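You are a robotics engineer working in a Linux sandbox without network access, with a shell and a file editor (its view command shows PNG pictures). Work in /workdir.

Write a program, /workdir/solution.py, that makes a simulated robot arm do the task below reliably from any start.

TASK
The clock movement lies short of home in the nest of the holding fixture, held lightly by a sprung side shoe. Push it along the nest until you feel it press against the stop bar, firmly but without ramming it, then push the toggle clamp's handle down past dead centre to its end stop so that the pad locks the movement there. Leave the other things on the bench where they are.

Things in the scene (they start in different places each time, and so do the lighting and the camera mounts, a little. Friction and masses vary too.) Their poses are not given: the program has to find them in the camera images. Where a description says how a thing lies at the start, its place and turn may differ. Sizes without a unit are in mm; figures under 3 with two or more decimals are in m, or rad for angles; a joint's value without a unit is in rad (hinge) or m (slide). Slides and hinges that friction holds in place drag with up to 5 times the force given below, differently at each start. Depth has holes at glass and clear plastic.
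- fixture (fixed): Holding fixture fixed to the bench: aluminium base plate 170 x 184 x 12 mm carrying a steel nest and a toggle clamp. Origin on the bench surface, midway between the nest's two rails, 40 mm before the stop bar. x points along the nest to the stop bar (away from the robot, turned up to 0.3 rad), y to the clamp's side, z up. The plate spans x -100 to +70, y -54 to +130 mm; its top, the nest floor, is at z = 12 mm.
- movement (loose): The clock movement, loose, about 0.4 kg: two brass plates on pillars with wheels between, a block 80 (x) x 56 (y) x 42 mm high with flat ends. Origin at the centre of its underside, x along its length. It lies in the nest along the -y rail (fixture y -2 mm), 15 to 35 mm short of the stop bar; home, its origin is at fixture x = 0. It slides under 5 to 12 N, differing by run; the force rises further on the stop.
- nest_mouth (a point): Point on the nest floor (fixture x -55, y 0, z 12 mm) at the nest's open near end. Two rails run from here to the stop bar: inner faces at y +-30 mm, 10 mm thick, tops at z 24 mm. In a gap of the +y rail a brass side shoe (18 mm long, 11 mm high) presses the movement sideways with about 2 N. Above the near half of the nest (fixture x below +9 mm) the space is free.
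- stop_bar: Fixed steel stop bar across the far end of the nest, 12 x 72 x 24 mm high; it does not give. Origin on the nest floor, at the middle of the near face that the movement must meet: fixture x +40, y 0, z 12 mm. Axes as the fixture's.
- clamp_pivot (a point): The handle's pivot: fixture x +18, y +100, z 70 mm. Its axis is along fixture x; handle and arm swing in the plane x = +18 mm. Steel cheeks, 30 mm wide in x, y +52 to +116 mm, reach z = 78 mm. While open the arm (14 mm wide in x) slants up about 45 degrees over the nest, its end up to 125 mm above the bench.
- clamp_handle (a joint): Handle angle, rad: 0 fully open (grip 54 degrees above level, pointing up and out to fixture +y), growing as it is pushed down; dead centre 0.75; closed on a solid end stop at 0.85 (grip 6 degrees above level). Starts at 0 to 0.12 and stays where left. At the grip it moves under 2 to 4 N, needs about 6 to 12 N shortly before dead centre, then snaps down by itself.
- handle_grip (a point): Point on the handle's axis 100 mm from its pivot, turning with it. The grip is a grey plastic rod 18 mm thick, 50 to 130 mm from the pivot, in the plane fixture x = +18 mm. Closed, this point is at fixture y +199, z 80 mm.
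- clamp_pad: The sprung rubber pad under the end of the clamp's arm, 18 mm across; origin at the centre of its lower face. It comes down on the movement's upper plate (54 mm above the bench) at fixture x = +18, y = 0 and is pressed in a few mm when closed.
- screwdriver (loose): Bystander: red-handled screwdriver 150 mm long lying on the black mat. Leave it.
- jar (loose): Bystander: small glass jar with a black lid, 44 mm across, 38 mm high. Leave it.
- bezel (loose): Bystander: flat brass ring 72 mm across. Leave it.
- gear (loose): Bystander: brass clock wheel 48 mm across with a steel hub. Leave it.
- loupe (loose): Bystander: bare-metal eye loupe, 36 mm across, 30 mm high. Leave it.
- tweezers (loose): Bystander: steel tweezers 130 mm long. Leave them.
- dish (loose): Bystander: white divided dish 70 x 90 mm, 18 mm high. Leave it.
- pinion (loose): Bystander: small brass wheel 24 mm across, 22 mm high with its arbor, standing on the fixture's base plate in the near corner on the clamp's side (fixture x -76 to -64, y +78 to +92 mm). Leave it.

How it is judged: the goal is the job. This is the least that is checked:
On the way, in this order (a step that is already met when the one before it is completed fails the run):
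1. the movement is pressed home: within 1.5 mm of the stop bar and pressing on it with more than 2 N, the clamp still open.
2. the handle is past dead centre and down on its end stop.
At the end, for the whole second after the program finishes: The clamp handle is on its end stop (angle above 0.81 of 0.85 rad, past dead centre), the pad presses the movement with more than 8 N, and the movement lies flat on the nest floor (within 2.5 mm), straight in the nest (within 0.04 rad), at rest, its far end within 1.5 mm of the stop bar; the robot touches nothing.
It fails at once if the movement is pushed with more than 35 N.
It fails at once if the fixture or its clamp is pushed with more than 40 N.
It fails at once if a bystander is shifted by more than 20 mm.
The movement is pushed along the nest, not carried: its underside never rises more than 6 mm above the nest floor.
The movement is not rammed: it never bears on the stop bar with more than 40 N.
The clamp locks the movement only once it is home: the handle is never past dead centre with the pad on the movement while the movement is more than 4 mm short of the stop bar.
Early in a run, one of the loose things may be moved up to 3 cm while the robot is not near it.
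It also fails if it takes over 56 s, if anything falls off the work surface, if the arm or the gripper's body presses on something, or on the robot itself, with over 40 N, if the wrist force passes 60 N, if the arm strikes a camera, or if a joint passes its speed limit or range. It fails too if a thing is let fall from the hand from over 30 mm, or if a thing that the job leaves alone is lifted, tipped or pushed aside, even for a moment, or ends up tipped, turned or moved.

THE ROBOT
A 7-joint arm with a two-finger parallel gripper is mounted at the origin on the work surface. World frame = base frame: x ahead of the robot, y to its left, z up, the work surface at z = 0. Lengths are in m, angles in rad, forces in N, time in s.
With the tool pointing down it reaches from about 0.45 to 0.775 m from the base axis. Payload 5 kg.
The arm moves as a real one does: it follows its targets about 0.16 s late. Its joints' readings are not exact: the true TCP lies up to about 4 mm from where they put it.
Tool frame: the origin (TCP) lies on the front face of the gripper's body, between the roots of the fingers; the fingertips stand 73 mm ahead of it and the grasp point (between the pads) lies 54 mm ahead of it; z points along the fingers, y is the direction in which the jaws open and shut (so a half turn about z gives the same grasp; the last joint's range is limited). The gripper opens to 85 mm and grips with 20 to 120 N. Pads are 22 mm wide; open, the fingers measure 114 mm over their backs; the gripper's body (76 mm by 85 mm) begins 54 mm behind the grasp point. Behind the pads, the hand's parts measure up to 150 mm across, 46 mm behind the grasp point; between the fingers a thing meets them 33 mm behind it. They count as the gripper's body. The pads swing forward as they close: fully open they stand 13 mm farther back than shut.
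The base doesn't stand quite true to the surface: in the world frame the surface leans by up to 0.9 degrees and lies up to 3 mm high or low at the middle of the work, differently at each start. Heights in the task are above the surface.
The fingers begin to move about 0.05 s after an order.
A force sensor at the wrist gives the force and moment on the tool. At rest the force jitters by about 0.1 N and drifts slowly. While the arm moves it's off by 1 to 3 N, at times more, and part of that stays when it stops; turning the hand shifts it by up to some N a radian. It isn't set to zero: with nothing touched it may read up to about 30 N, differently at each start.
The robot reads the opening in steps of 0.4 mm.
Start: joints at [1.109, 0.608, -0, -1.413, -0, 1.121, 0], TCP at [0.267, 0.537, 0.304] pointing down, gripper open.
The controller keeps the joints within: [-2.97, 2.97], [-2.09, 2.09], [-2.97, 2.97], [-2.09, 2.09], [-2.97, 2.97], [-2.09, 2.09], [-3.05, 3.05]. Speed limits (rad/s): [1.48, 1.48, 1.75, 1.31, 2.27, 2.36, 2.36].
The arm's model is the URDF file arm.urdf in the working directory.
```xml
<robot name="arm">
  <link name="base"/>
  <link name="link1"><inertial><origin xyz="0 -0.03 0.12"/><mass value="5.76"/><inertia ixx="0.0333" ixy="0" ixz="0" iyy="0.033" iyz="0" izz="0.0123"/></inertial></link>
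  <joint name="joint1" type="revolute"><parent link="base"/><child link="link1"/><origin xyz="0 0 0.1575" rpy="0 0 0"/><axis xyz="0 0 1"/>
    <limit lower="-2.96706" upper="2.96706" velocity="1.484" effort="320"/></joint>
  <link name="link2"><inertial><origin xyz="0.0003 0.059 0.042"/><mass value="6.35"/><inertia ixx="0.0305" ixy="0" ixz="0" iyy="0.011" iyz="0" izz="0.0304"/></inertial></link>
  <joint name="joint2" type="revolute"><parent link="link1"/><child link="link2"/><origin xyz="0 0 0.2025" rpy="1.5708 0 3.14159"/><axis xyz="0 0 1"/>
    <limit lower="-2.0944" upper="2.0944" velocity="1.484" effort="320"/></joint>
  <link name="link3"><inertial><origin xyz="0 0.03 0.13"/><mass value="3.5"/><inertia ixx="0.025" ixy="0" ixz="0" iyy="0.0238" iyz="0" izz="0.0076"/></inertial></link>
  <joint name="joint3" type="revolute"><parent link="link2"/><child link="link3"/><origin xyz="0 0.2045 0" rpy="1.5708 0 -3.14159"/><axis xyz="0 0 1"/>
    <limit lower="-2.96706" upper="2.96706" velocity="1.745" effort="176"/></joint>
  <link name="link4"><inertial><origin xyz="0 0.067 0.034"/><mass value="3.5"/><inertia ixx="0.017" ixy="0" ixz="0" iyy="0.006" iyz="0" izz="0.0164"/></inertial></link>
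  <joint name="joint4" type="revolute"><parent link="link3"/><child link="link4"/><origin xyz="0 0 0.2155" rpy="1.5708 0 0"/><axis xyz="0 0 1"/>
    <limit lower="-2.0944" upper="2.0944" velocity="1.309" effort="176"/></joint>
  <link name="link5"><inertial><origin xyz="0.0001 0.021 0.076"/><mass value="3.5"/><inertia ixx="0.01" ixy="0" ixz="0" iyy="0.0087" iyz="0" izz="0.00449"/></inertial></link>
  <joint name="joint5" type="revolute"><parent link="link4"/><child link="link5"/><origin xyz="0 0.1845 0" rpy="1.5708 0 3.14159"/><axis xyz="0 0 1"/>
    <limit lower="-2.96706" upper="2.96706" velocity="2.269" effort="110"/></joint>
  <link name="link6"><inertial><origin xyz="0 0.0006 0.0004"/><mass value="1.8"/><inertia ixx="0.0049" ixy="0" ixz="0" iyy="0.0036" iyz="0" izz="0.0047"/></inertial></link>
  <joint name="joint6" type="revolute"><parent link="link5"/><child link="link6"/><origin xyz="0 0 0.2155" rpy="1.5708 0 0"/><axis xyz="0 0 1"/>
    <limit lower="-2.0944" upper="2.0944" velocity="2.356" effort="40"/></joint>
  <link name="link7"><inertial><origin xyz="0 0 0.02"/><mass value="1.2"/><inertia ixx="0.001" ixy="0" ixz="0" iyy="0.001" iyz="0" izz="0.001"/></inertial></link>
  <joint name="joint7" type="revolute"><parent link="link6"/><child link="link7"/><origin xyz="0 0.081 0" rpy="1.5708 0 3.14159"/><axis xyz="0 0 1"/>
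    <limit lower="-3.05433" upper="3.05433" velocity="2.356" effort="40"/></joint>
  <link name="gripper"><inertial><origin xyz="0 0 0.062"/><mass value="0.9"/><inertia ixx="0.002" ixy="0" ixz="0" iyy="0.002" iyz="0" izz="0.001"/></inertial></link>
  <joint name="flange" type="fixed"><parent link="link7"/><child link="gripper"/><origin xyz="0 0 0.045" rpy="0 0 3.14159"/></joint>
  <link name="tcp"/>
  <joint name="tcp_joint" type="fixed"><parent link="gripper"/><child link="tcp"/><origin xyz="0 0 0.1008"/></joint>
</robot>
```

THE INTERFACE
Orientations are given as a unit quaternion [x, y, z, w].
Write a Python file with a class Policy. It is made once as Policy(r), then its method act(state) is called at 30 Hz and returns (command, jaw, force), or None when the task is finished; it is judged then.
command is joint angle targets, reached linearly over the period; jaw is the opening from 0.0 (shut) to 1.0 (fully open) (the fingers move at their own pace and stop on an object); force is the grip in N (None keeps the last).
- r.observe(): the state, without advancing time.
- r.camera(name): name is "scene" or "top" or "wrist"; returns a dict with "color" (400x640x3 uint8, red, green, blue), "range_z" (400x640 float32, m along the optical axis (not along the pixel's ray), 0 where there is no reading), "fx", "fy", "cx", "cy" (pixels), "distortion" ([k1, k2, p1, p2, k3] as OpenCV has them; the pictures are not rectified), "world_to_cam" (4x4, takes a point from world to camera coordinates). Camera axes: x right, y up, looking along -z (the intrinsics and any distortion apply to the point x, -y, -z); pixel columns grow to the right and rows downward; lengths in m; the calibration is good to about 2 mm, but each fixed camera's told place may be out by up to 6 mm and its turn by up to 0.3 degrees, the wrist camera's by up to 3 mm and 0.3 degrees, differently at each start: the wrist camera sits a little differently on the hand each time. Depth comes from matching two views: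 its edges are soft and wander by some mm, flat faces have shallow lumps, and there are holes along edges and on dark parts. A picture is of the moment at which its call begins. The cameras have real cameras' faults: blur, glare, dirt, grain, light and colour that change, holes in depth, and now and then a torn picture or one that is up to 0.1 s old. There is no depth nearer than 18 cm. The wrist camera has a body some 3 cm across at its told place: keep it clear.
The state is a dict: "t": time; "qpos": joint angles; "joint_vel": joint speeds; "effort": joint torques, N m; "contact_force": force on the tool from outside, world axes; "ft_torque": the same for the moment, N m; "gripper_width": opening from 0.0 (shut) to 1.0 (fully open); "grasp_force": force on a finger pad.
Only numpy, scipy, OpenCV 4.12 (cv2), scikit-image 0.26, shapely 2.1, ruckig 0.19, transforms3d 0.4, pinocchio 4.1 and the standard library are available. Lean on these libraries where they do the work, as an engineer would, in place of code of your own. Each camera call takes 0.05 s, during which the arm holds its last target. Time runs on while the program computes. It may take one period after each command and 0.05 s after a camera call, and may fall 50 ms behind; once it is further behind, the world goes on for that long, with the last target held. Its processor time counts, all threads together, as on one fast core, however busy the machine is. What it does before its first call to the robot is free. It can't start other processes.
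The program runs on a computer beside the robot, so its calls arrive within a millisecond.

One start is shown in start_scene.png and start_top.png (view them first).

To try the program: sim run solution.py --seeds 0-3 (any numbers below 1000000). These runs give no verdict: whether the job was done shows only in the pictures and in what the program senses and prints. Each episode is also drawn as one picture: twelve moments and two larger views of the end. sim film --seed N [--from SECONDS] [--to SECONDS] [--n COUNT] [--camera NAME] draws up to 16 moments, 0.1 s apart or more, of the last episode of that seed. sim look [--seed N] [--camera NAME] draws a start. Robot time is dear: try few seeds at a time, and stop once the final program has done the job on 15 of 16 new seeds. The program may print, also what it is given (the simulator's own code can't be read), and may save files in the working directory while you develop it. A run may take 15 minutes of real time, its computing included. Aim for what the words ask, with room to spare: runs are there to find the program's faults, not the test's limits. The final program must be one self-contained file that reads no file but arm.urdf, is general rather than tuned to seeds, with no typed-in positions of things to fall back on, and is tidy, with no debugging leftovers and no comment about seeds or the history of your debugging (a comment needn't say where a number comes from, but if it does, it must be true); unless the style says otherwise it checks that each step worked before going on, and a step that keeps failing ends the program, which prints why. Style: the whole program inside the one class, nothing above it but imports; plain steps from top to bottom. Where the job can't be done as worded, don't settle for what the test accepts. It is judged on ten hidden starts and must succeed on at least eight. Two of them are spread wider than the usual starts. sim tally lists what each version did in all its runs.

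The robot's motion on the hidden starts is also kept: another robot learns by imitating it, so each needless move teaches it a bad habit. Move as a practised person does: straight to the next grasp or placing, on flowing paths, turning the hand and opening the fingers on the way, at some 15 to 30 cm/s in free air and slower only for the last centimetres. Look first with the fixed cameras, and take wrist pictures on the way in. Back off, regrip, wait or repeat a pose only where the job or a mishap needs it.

View /workdir/start_scene.png

View /workdir/start_top.png

```bash
cd /workdir; ls -la; sim --help; nproc; cat arm.urdf | head -5
```

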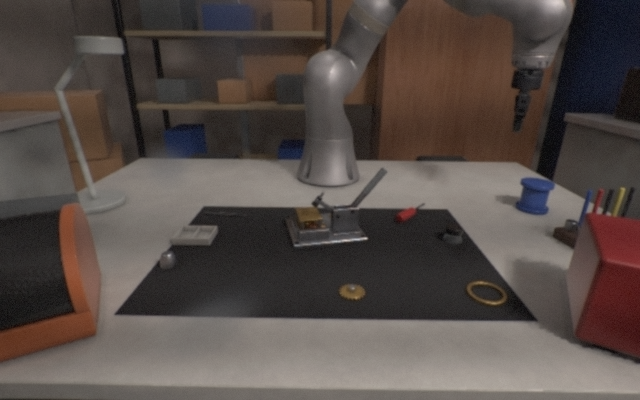

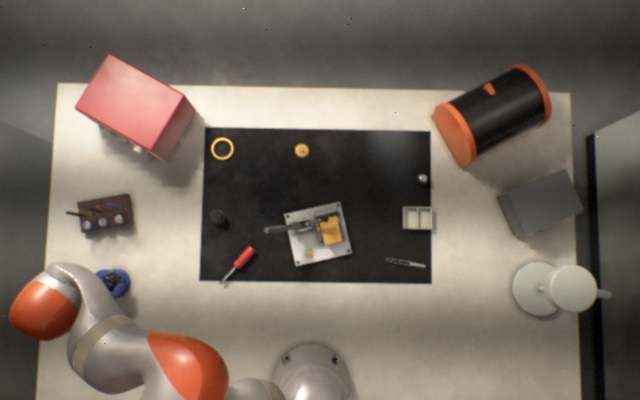

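```text
total 660
drwxr-xr-x  3 agent agent   4096 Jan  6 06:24 .
drwxr-xr-x 23 root  root    4096 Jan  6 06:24 ..
-rw-r--r--  1 agent agent   3293 Jan  1  1970 arm.urdf
drwxr-xr-x  2 agent agent   4096 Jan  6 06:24 pics
-rw-r--r--  1 agent agent 336609 Jan  1  1970 start_scene.png
-rw-r--r--  1 agent agent 316863 Jan  1  1970 start_top.png
usage: sim [-h] {run,look,film,tally} ...

positional arguments:
  {run,look,film,tally}

options:
  -h, --help            show this help message and exit
4
<robot name="arm">
  <link name="base"/>
  <link name="link1"><inertial><origin xyz="0 -0.03 0.12"/><mass value="5.76"/><inertia ixx="0.0333" ixy="0" ixz="0" iyy="0.033" iyz="0" izz="0.0123"/></inertial></link>
  <joint name="joint1" type="revolute"><parent link="base"/><child link="link1"/><origin xyz="0 0 0.1575" rpy="0 0 0"/><axis xyz="0 0 1"/>
    <limit lower="-2.96706" upper="2.96706" velocity="1.484" effort="320"/></joint>
```

```bash
cd /workdir; sim run --help; sim look --help; sim film --help; ls pics
mkdir -p d; cat > cap.py <<'E'
import numpy as np, pickle, time, os
class Policy:
    def __init__(s,r):
        s.r=r
    def act(s,st):
        d={n:s.r.camera(n) for n in ("top","scene","wrist")}
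        d['st']=st
        k=len(os.listdir('/workdir/d'))
        pickle.dump(d,open(f'/workdir/d/s{k}.pkl','wb'))
        print(st)
        for n in ("top","scene","wrist"): print(n,{k:v for k,v in d[n].items() if k not in('color','range_z')})
        return None
E
sim run cap.py --seeds 0; ls d pics
```

```text
usage: sim run [-h] [--seeds SEEDS] [--film] program

positional arguments:
  program

options:
  -h, --help     show this help message and exit
  --seeds SEEDS
  --film
usage: sim look [-h] [--seed SEED] [--camera CAMERA]

options:
  -h, --help       show this help message and exit
  --seed SEED
  --camera CAMERA
usage: sim film [-h] [--seed SEED] [--from START] [--to STOP] [--n N]
                [--camera CAMERA]

options:
  -h, --help       show this help message and exit
  --seed SEED
  --from START
  --to STOP
  --n N
  --camera CAMERA
seed 0: ran (1.45 s)
  peaks (forces smoothed over 0.04 s; joint_speed as a share of its limit): {'wrist_N': 0.02, 'joint_speed': 0.0}
  printed:
    {'t': 0.0, 'qpos': array([ 1.10899842e+00,  6.07799281e-01,  2.90332223e-06, -1.41319902e+00,
            1.29951052e-08,  1.12059637e+00,  2.89865288e-06]), 'joint_vel': array([-0.00202943, -0.0010011 , -0.00174209, -0.00027631,  0.00114102,
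            0.00324425,  0.00035596]), 'effort': array([-2.83577692e-01, -5.85930398e+01, -5.85349857e-01,  2.37305812e+01,
           -6.44804697e-01,  2.97678610e-02,  3.71100872e-02]), 'contact_force': array([  8.90382941,  17.26598971, -28.93028092]), 'ft_torque': array([ 0.39937939, -0.51598467, -0.18682194]), 'grasp_force': 0.0, 'gripper_width': 0.9981030444964871}
    top {'fx': 507.1111111111111, 'fy': 507.1111111111111, 'cx': 324.72222222222223, 'cy': 212.83333333333334, 'distortion': array([-0.0007,  0.    ,  0.    ,  0.    ,  0.    ]), 'world_to_cam': array([[-0.00733207, -0.99994614, -0.00734573, -0.02983562],
           [ 0.99158551, -0.00821983,  0.12919214, -0.55698844],
           [-0.12924557, -0.00633667,  0.99159237, -1.56006   ],
           [ 0.        ,  0.        ,  0.        ,  1.        ]])}
    scene {'fx': 358.1666666666667, 'fy': 358.00000000000006, 'cx': 320.3333333333333, 'cy': 199.83333333333334, 'distortion': array([-0.028 ,  0.0185,  0.    ,  0.    ,  0.    ]), 'world_to_cam': array([[ 0.00526988,  0.99987177,  0.0151216 ,  0.01639425],
           [-0.39558821, -0.01180376,  0.91835213,  0.11254534],
           [ 0.91841287, -0.01082154,  0.39547529, -1.34856606],
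           [ 0.        ,  0.        ,  0.        ,  1.        ]])}
    wrist {'fx': 604.5, 'fy': 604.5, 'cx': 332.2, 'cy': 199.0, 'distortion': array([0.0327, 0.    , 0.    , 0.    , 0.    ]), 'world_to_cam': array([[ 8.95608637e-01, -4.44842692e-01, -3.87167607e-04,
             9.32177456e-03],
           [ 4.20688813e-01,  8.47261513e-01, -3.24297472e-01,
            -5.26873015e-01],
           [ 1.44589392e-01,  2.90280739e-01,  9.45955073e-01,
            -5.76188343e-01],
           [ 0.00000000e+00,  0.00000000e+00,  0.00000000e+00,
             1.00000000e+00]])}
1 run
d:
s0.pkl

pics:
```

```bash
cd /workdir; sed -i '/print/d' cap.py; sim run cap.py --seeds 1-7 | grep -c ran; ls d; cat > v.py <<'E'
import pickle,numpy as np,cv2,pinocchio as pin
np.set_printoptions(precision=4,suppress=True)
m=pin.buildModelFromUrdf('arm.urdf');D=m.createData();f=m.getFrameId('tcp')
rows=[]
for k in range(8):
    d=pickle.load(open(f'd/s{k}.pkl','rb'))
    pin.framesForwardKinematics(m,D,d['st']['qpos']);T=D.oMf[f].homogeneous
    if k<2: print(T);print(np.linalg.inv(T)@np.linalg.inv(d['wrist']['world_to_cam']))
    print(np.linalg.inv(d['top']['world_to_cam'])[:3,3],np.linalg.inv(d['scene']['world_to_cam'])[:3,3])
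    out=[]
    for n,(a,b,c,e) in (('top',(160,310,230,410)),('scene',(140,290,240,420))):
        out.append(cv2.resize(d[n]['color'][a:b,c:e,::-1],None,fx=2.6,fy=2.6,interpolation=cv2.INTER_CUBIC))
        cam=d[n];z=cam['range_z'];v,u=np.mgrid[:400,:640]
        P=np.stack([(u-cam['cx'])/cam['fx']*z,-(v-cam['cy'])/cam['fy']*z,-z,z*0+1],-1)@np.linalg.inv(cam['world_to_cam']).T
        h=cv2.applyColorMap(np.clip((P[...,2]+.02)/.16*255,0,255).astype('u1'),cv2.COLORMAP_TURBO);h[z==0]=0
        out.append(cv2.resize(h[a:b,c:e],None,fx=2.6,fy=2.6,interpolation=0))
    rows.append(np.hstack(out))
cv2.imwrite('a.png',np.vstack(rows[:4]));cv2.imwrite('b.png',np.vstack(rows[4:]))
cv2.imwrite('w.png',d['wrist']['color'][...,::-1])
E
python3 v.py
```

View /workdir/a.png

View /workdir/b.png

View /workdir/w.png

```text
7
s0.pkl
s1.pkl
s2.pkl
s3.pkl
s4.pkl
s5.pkl
s6.pkl
s7.pkl
[[ 0.4456  0.8953 -0.      0.2673]
 [ 0.8953 -0.4456 -0.      0.5371]
 [-0.     -0.     -1.      0.3039]
 [ 0.      0.      0.      1.    ]]
[[ 0.0008  0.946   0.3243  0.0853]
 [ 1.     -0.0009  0.0001 -0.0097]
 [ 0.0004  0.3243 -0.946  -0.0703]
 [ 0.      0.      0.      1.    ]]
[ 0.3505 -0.0443  1.6187] [ 1.283  -0.0297  0.4297]
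[[ 0.4456  0.8953 -0.      0.2673]
 [ 0.8953 -0.4456 -0.      0.5371]
 [-0.     -0.     -1.      0.3039]
 [ 0.      0.      0.      1.    ]]
[[ 0.0008  0.946   0.3243  0.0853]
 [ 1.     -0.0009  0.0001 -0.0097]
 [ 0.0004  0.3243 -0.946  -0.0703]
 [ 0.      0.      0.      1.    ]]
[ 0.3326 -0.0271  1.6381] [ 1.2952 -0.0372  0.4232]
[ 0.3481 -0.029   1.6453] [ 1.3026 -0.0092  0.4102]
[ 0.3529 -0.0189  1.6395] [ 1.2904 -0.0472  0.3795]
[ 0.3396 -0.0203  1.6414] [ 1.3011 -0.0242  0.4145]
[ 0.3429 -0.0294  1.6274] [ 1.2893 -0.0436  0.4118]
[ 0.3871 -0.0386  1.6347] [ 1.289  -0.033   0.4142]
[ 0.3179 -0.0494  1.6208] [ 1.2743 -0.048   0.3945]
```

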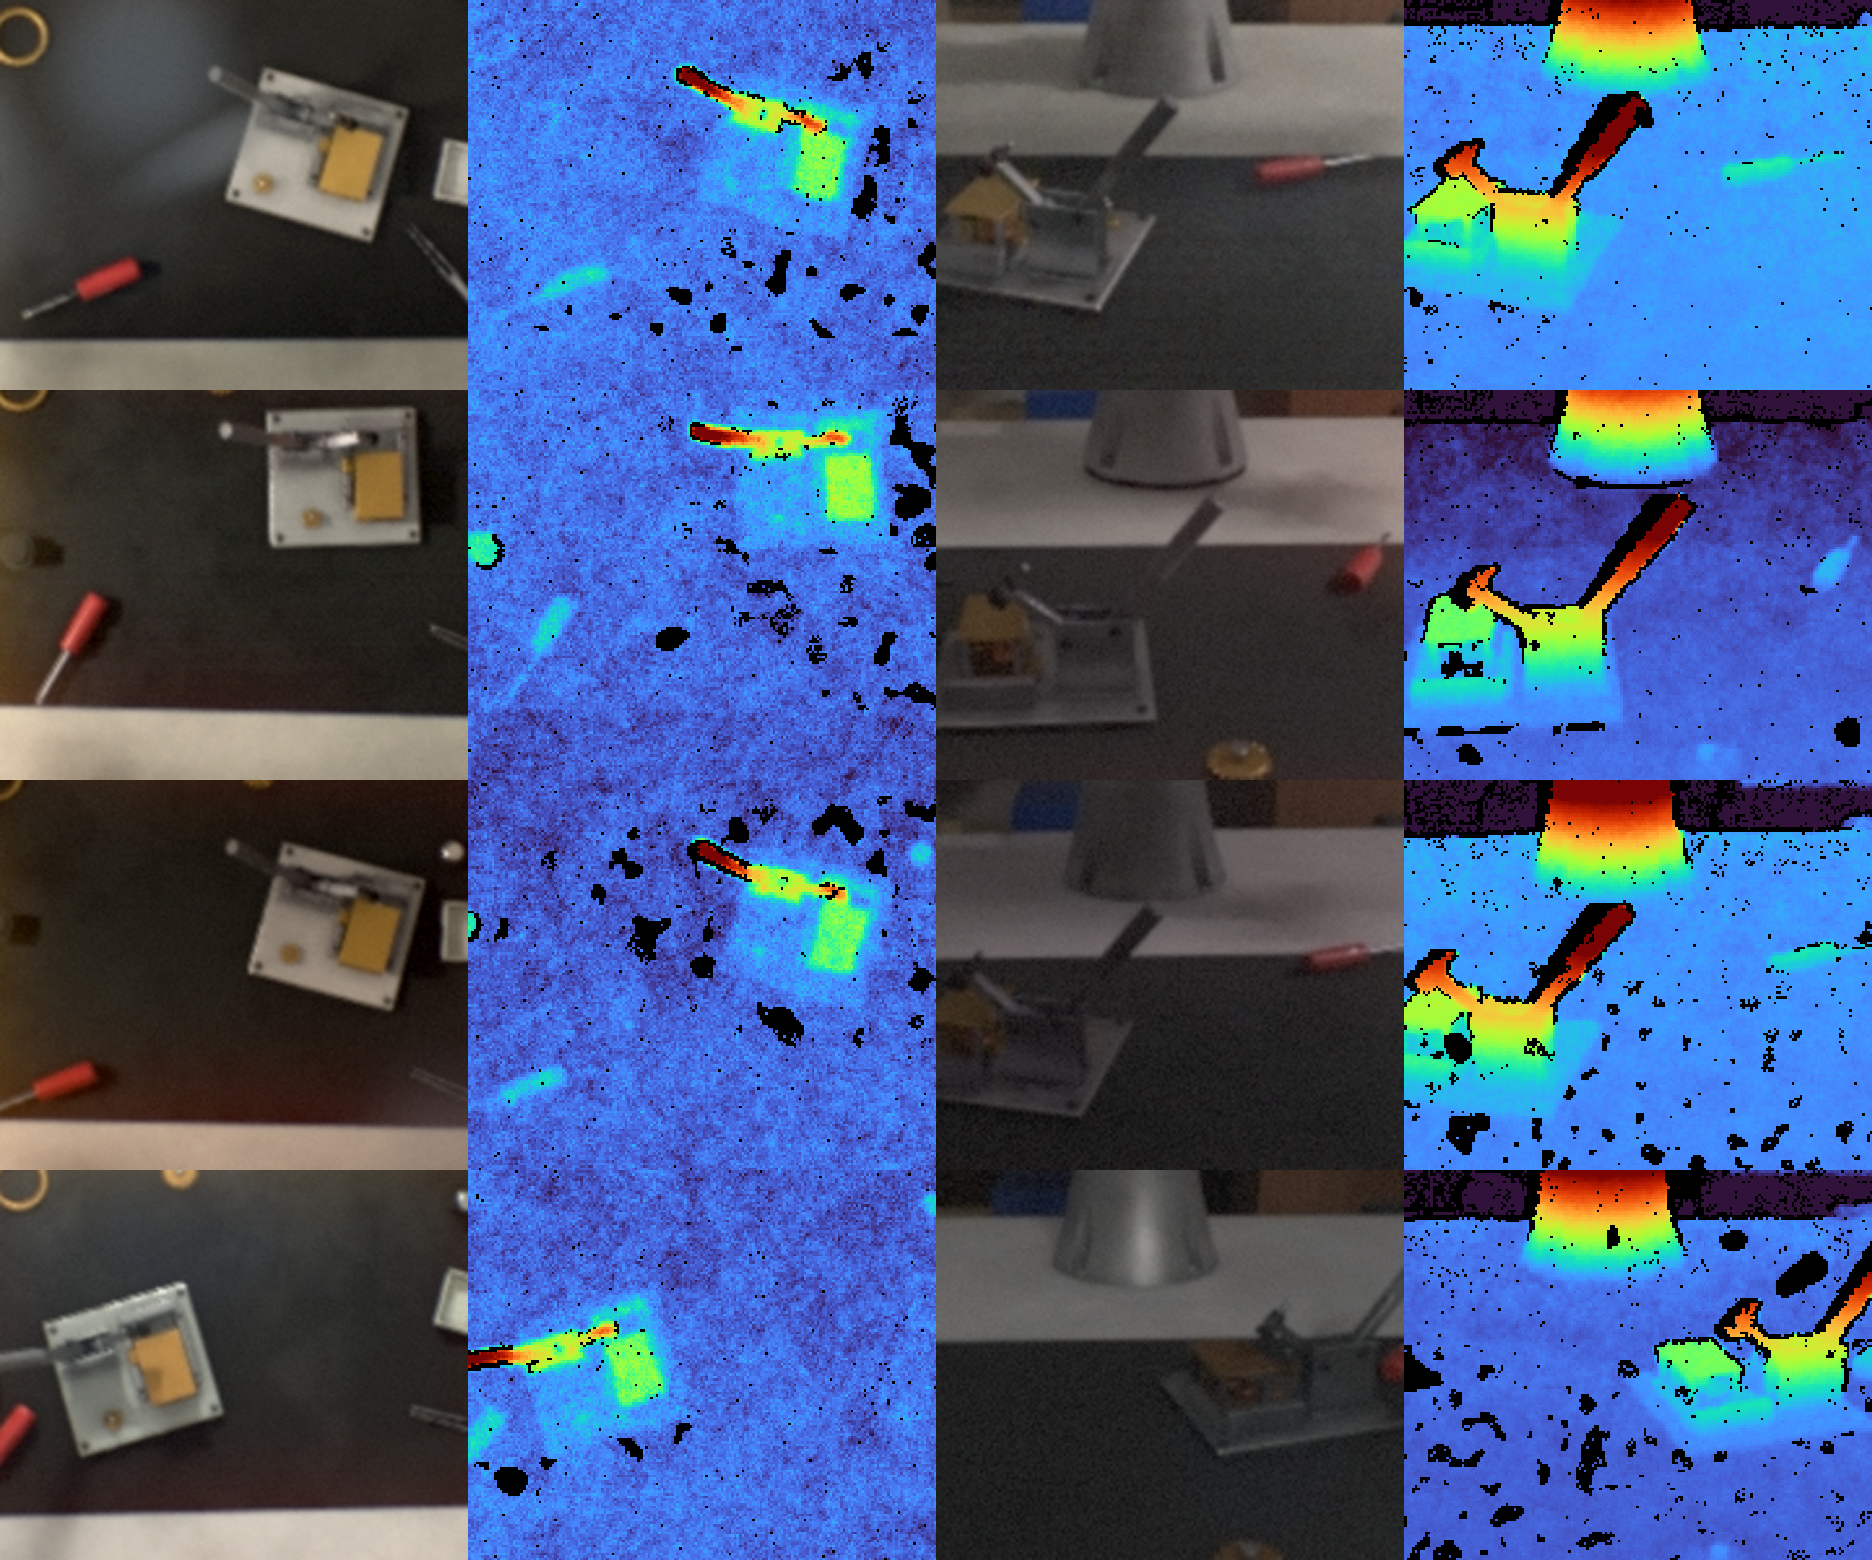

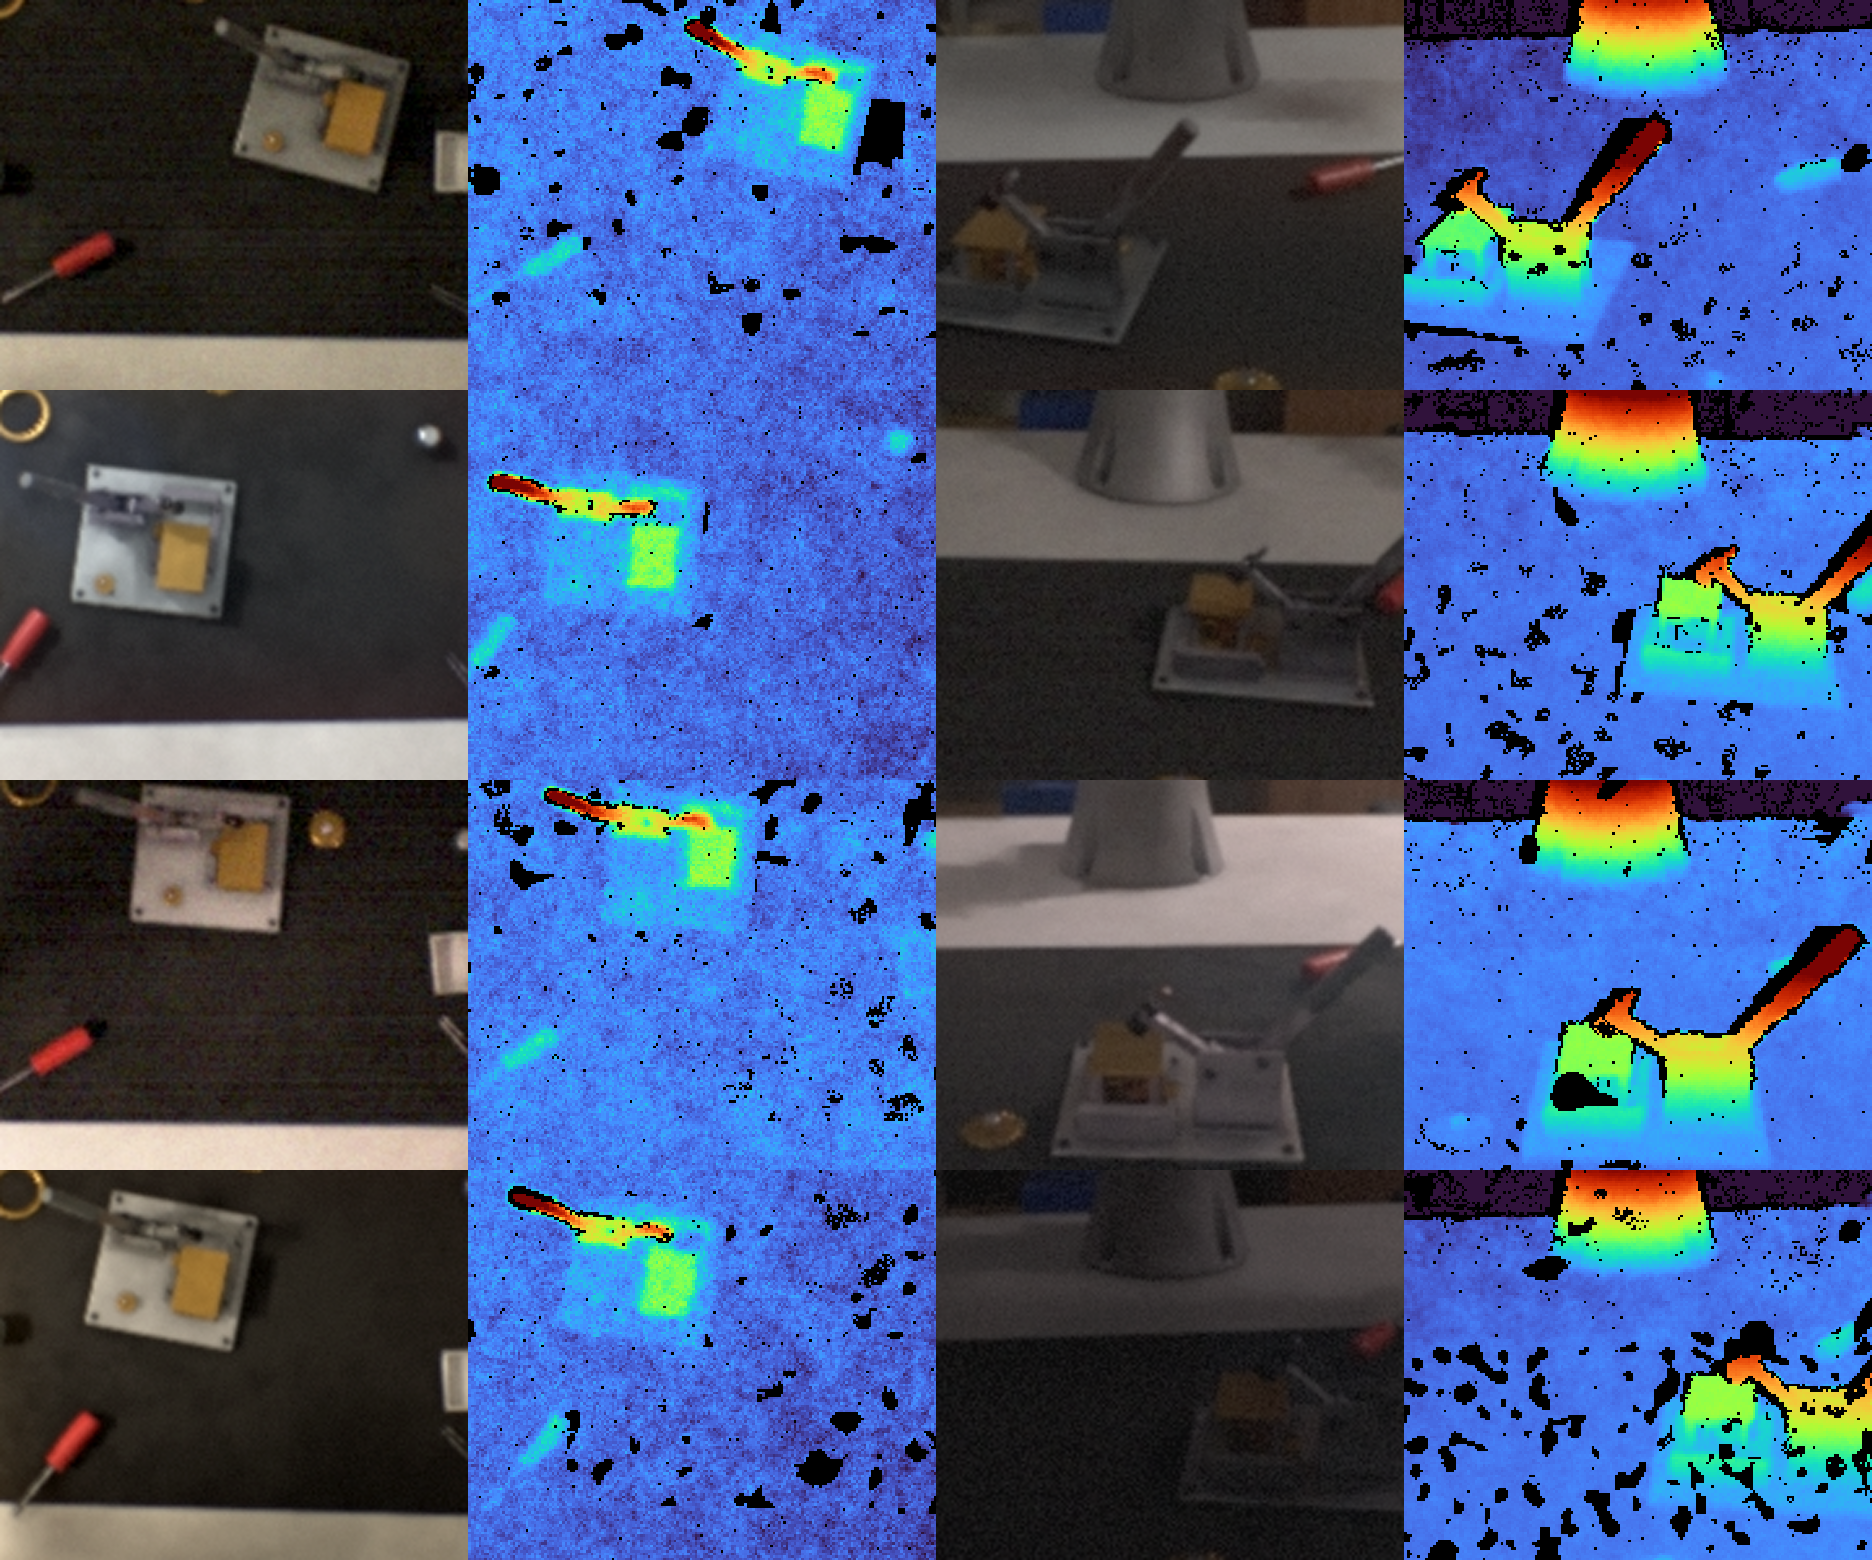

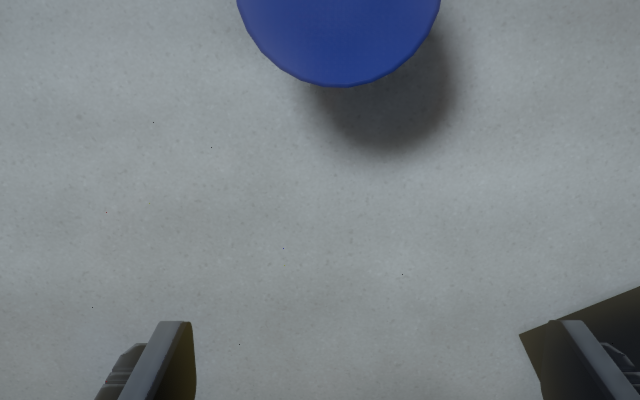

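```bash
cd /workdir; cat > p1.py <<'E'
import pickle,numpy as np,cv2,time,glob
from scipy.optimize import least_squares
from scipy.special import expit
np.set_printoptions(precision=4,suppress=True,linewidth=150)
def cloud(cam,step=1):
    z=cam['range_z'][::step,::step];v,u=np.nonzero(z>0);d=z[v,u]
    x=(u*step-cam['cx'])/cam['fx'];y=(v*step-cam['cy'])/cam['fy'];r2=x*x+y*y;k=cam['distortion'];f=1+k[0]*r2+k[1]*r2*r2
    T=np.linalg.inv(cam['world_to_cam'])
    return np.c_[x/f*d,-y/f*d,-d]@T[:3,:3].T+T[:3,3]
def model(x,y,s,soft):
    h=0*x
    for x0,x1,y0,y1,z in [(-.1,.07,-.054,.13,.012),(-.055,.04,-.04,.04,.024),(-.03,.04,-.03,.03,.012),(.04,.052,-.036,.036,.036),(s-.04,s+.04,-.03,.026,.054),(.003,.033,.052,.116,.078),(.011,.025,.005,.052,.08),(.009,.027,.116,.18,.08)]:
        w=expit(np.minimum(np.minimum(x-x0,x1-x),np.minimum(y-y0,y1-y))/soft);h=h+(z-h)*w
    return h
def loc(P,p):
    c,s=np.cos(p[2]),np.sin(p[2]);dx=P[:,0]-p[0];dy=P[:,1]-p[1];return c*dx+s*dy,-s*dx+c*dy
if __name__=='__main__':
  for k in range(8):
    d=pickle.load(open(f'd/s{k}.pkl','rb'));t=time.time()
    P=cloud(d['top']);P=P[(P[:,0]>.25)&(P[:,0]<1)&(abs(P[:,1])<.45)]
    c=.005;i=((P[:,:2]-[.25,-.45])/c).astype(int);n=np.zeros((150,180));H=n.copy();np.add.at(n,tuple(i.T),1);np.add.at(H,tuple(i.T),np.clip(P[:,2]-np.median(P[:,2]),-.01,.08));H=(H/np.maximum(n,1)).astype('f4')
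    g=np.stack(np.meshgrid(np.arange(-26,24)*c,np.arange(-20,42)*c,indexing='ij'),-1).reshape(-1,2);best=(-1,)
    for a in np.arange(-.6,.61,.06):
        T=model(*loc(g,[0,0,a]),-.025,.002).reshape(50,62).astype('f4');R=cv2.matchTemplate(H,T,cv2.TM_CCOEFF_NORMED);_,m,_,l=cv2.minMaxLoc(R)
        best=max(best,(m,.25+(l[1]+26.5)*c,-.45+(l[0]+20.5)*c,a))
    x,y=loc(P,best[1:]);Q=P[(x>-.12)&(x<.09)&(y>-.075)&(y<.15)]
    f=lambda p:model(*loc(Q,p),p[3],.002)-np.minimum(Q[:,2]-p[4],.08)
    r=least_squares(f,[*best[1:],-.025,0],loss='soft_l1',f_scale=.004,x_scale=[1,1,10,1,1])
    print(k,np.array(best),r.x,np.median(abs(r.fun)),time.time()-t)
E
python3 p1.py
```

```text
0 [ 0.8789  0.5425 -0.1625 -0.3   ] [ 0.5445 -0.1611 -0.2864 -0.0184 -0.0002] 0.0037196910846165323 0.07494711875915527
1 [ 0.8387  0.6225 -0.1675 -0.    ] [ 0.6257 -0.1672  0.0406 -0.0361  0.0022] 0.004066469722224207 0.06479668617248535
2 [ 0.8837  0.5625 -0.1675 -0.24  ] [ 0.5608 -0.1698 -0.2571 -0.0256 -0.0029] 0.0038372075434419638 0.05314445495605469
3 [0.8746 0.5075 0.0925 0.24  ] [ 0.5092  0.0941  0.2631 -0.029  -0.0002] 0.003928186967991699 0.05435371398925781
4 [ 0.8635  0.6125 -0.1725 -0.24  ] [ 0.6122 -0.1703 -0.2416 -0.0189  0.0019] 0.0040003222432652575 0.06151890754699707
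5 [ 0.8828  0.5425  0.0425 -0.18  ] [ 0.5463  0.0434 -0.1369 -0.0333  0.0018] 0.0037421239073947097 0.058562517166137695
6 [ 0.8581  0.6525 -0.0325 -0.06  ] [ 0.6507 -0.0303 -0.0718 -0.0115  0.0022] 0.0038817816965198496 0.051168203353881836
7 [ 0.8647  0.6075  0.0425 -0.18  ] [ 0.6154  0.0467 -0.1257 -0.0315  0.0009] 0.0038095272837406387 0.0781407356262207
```

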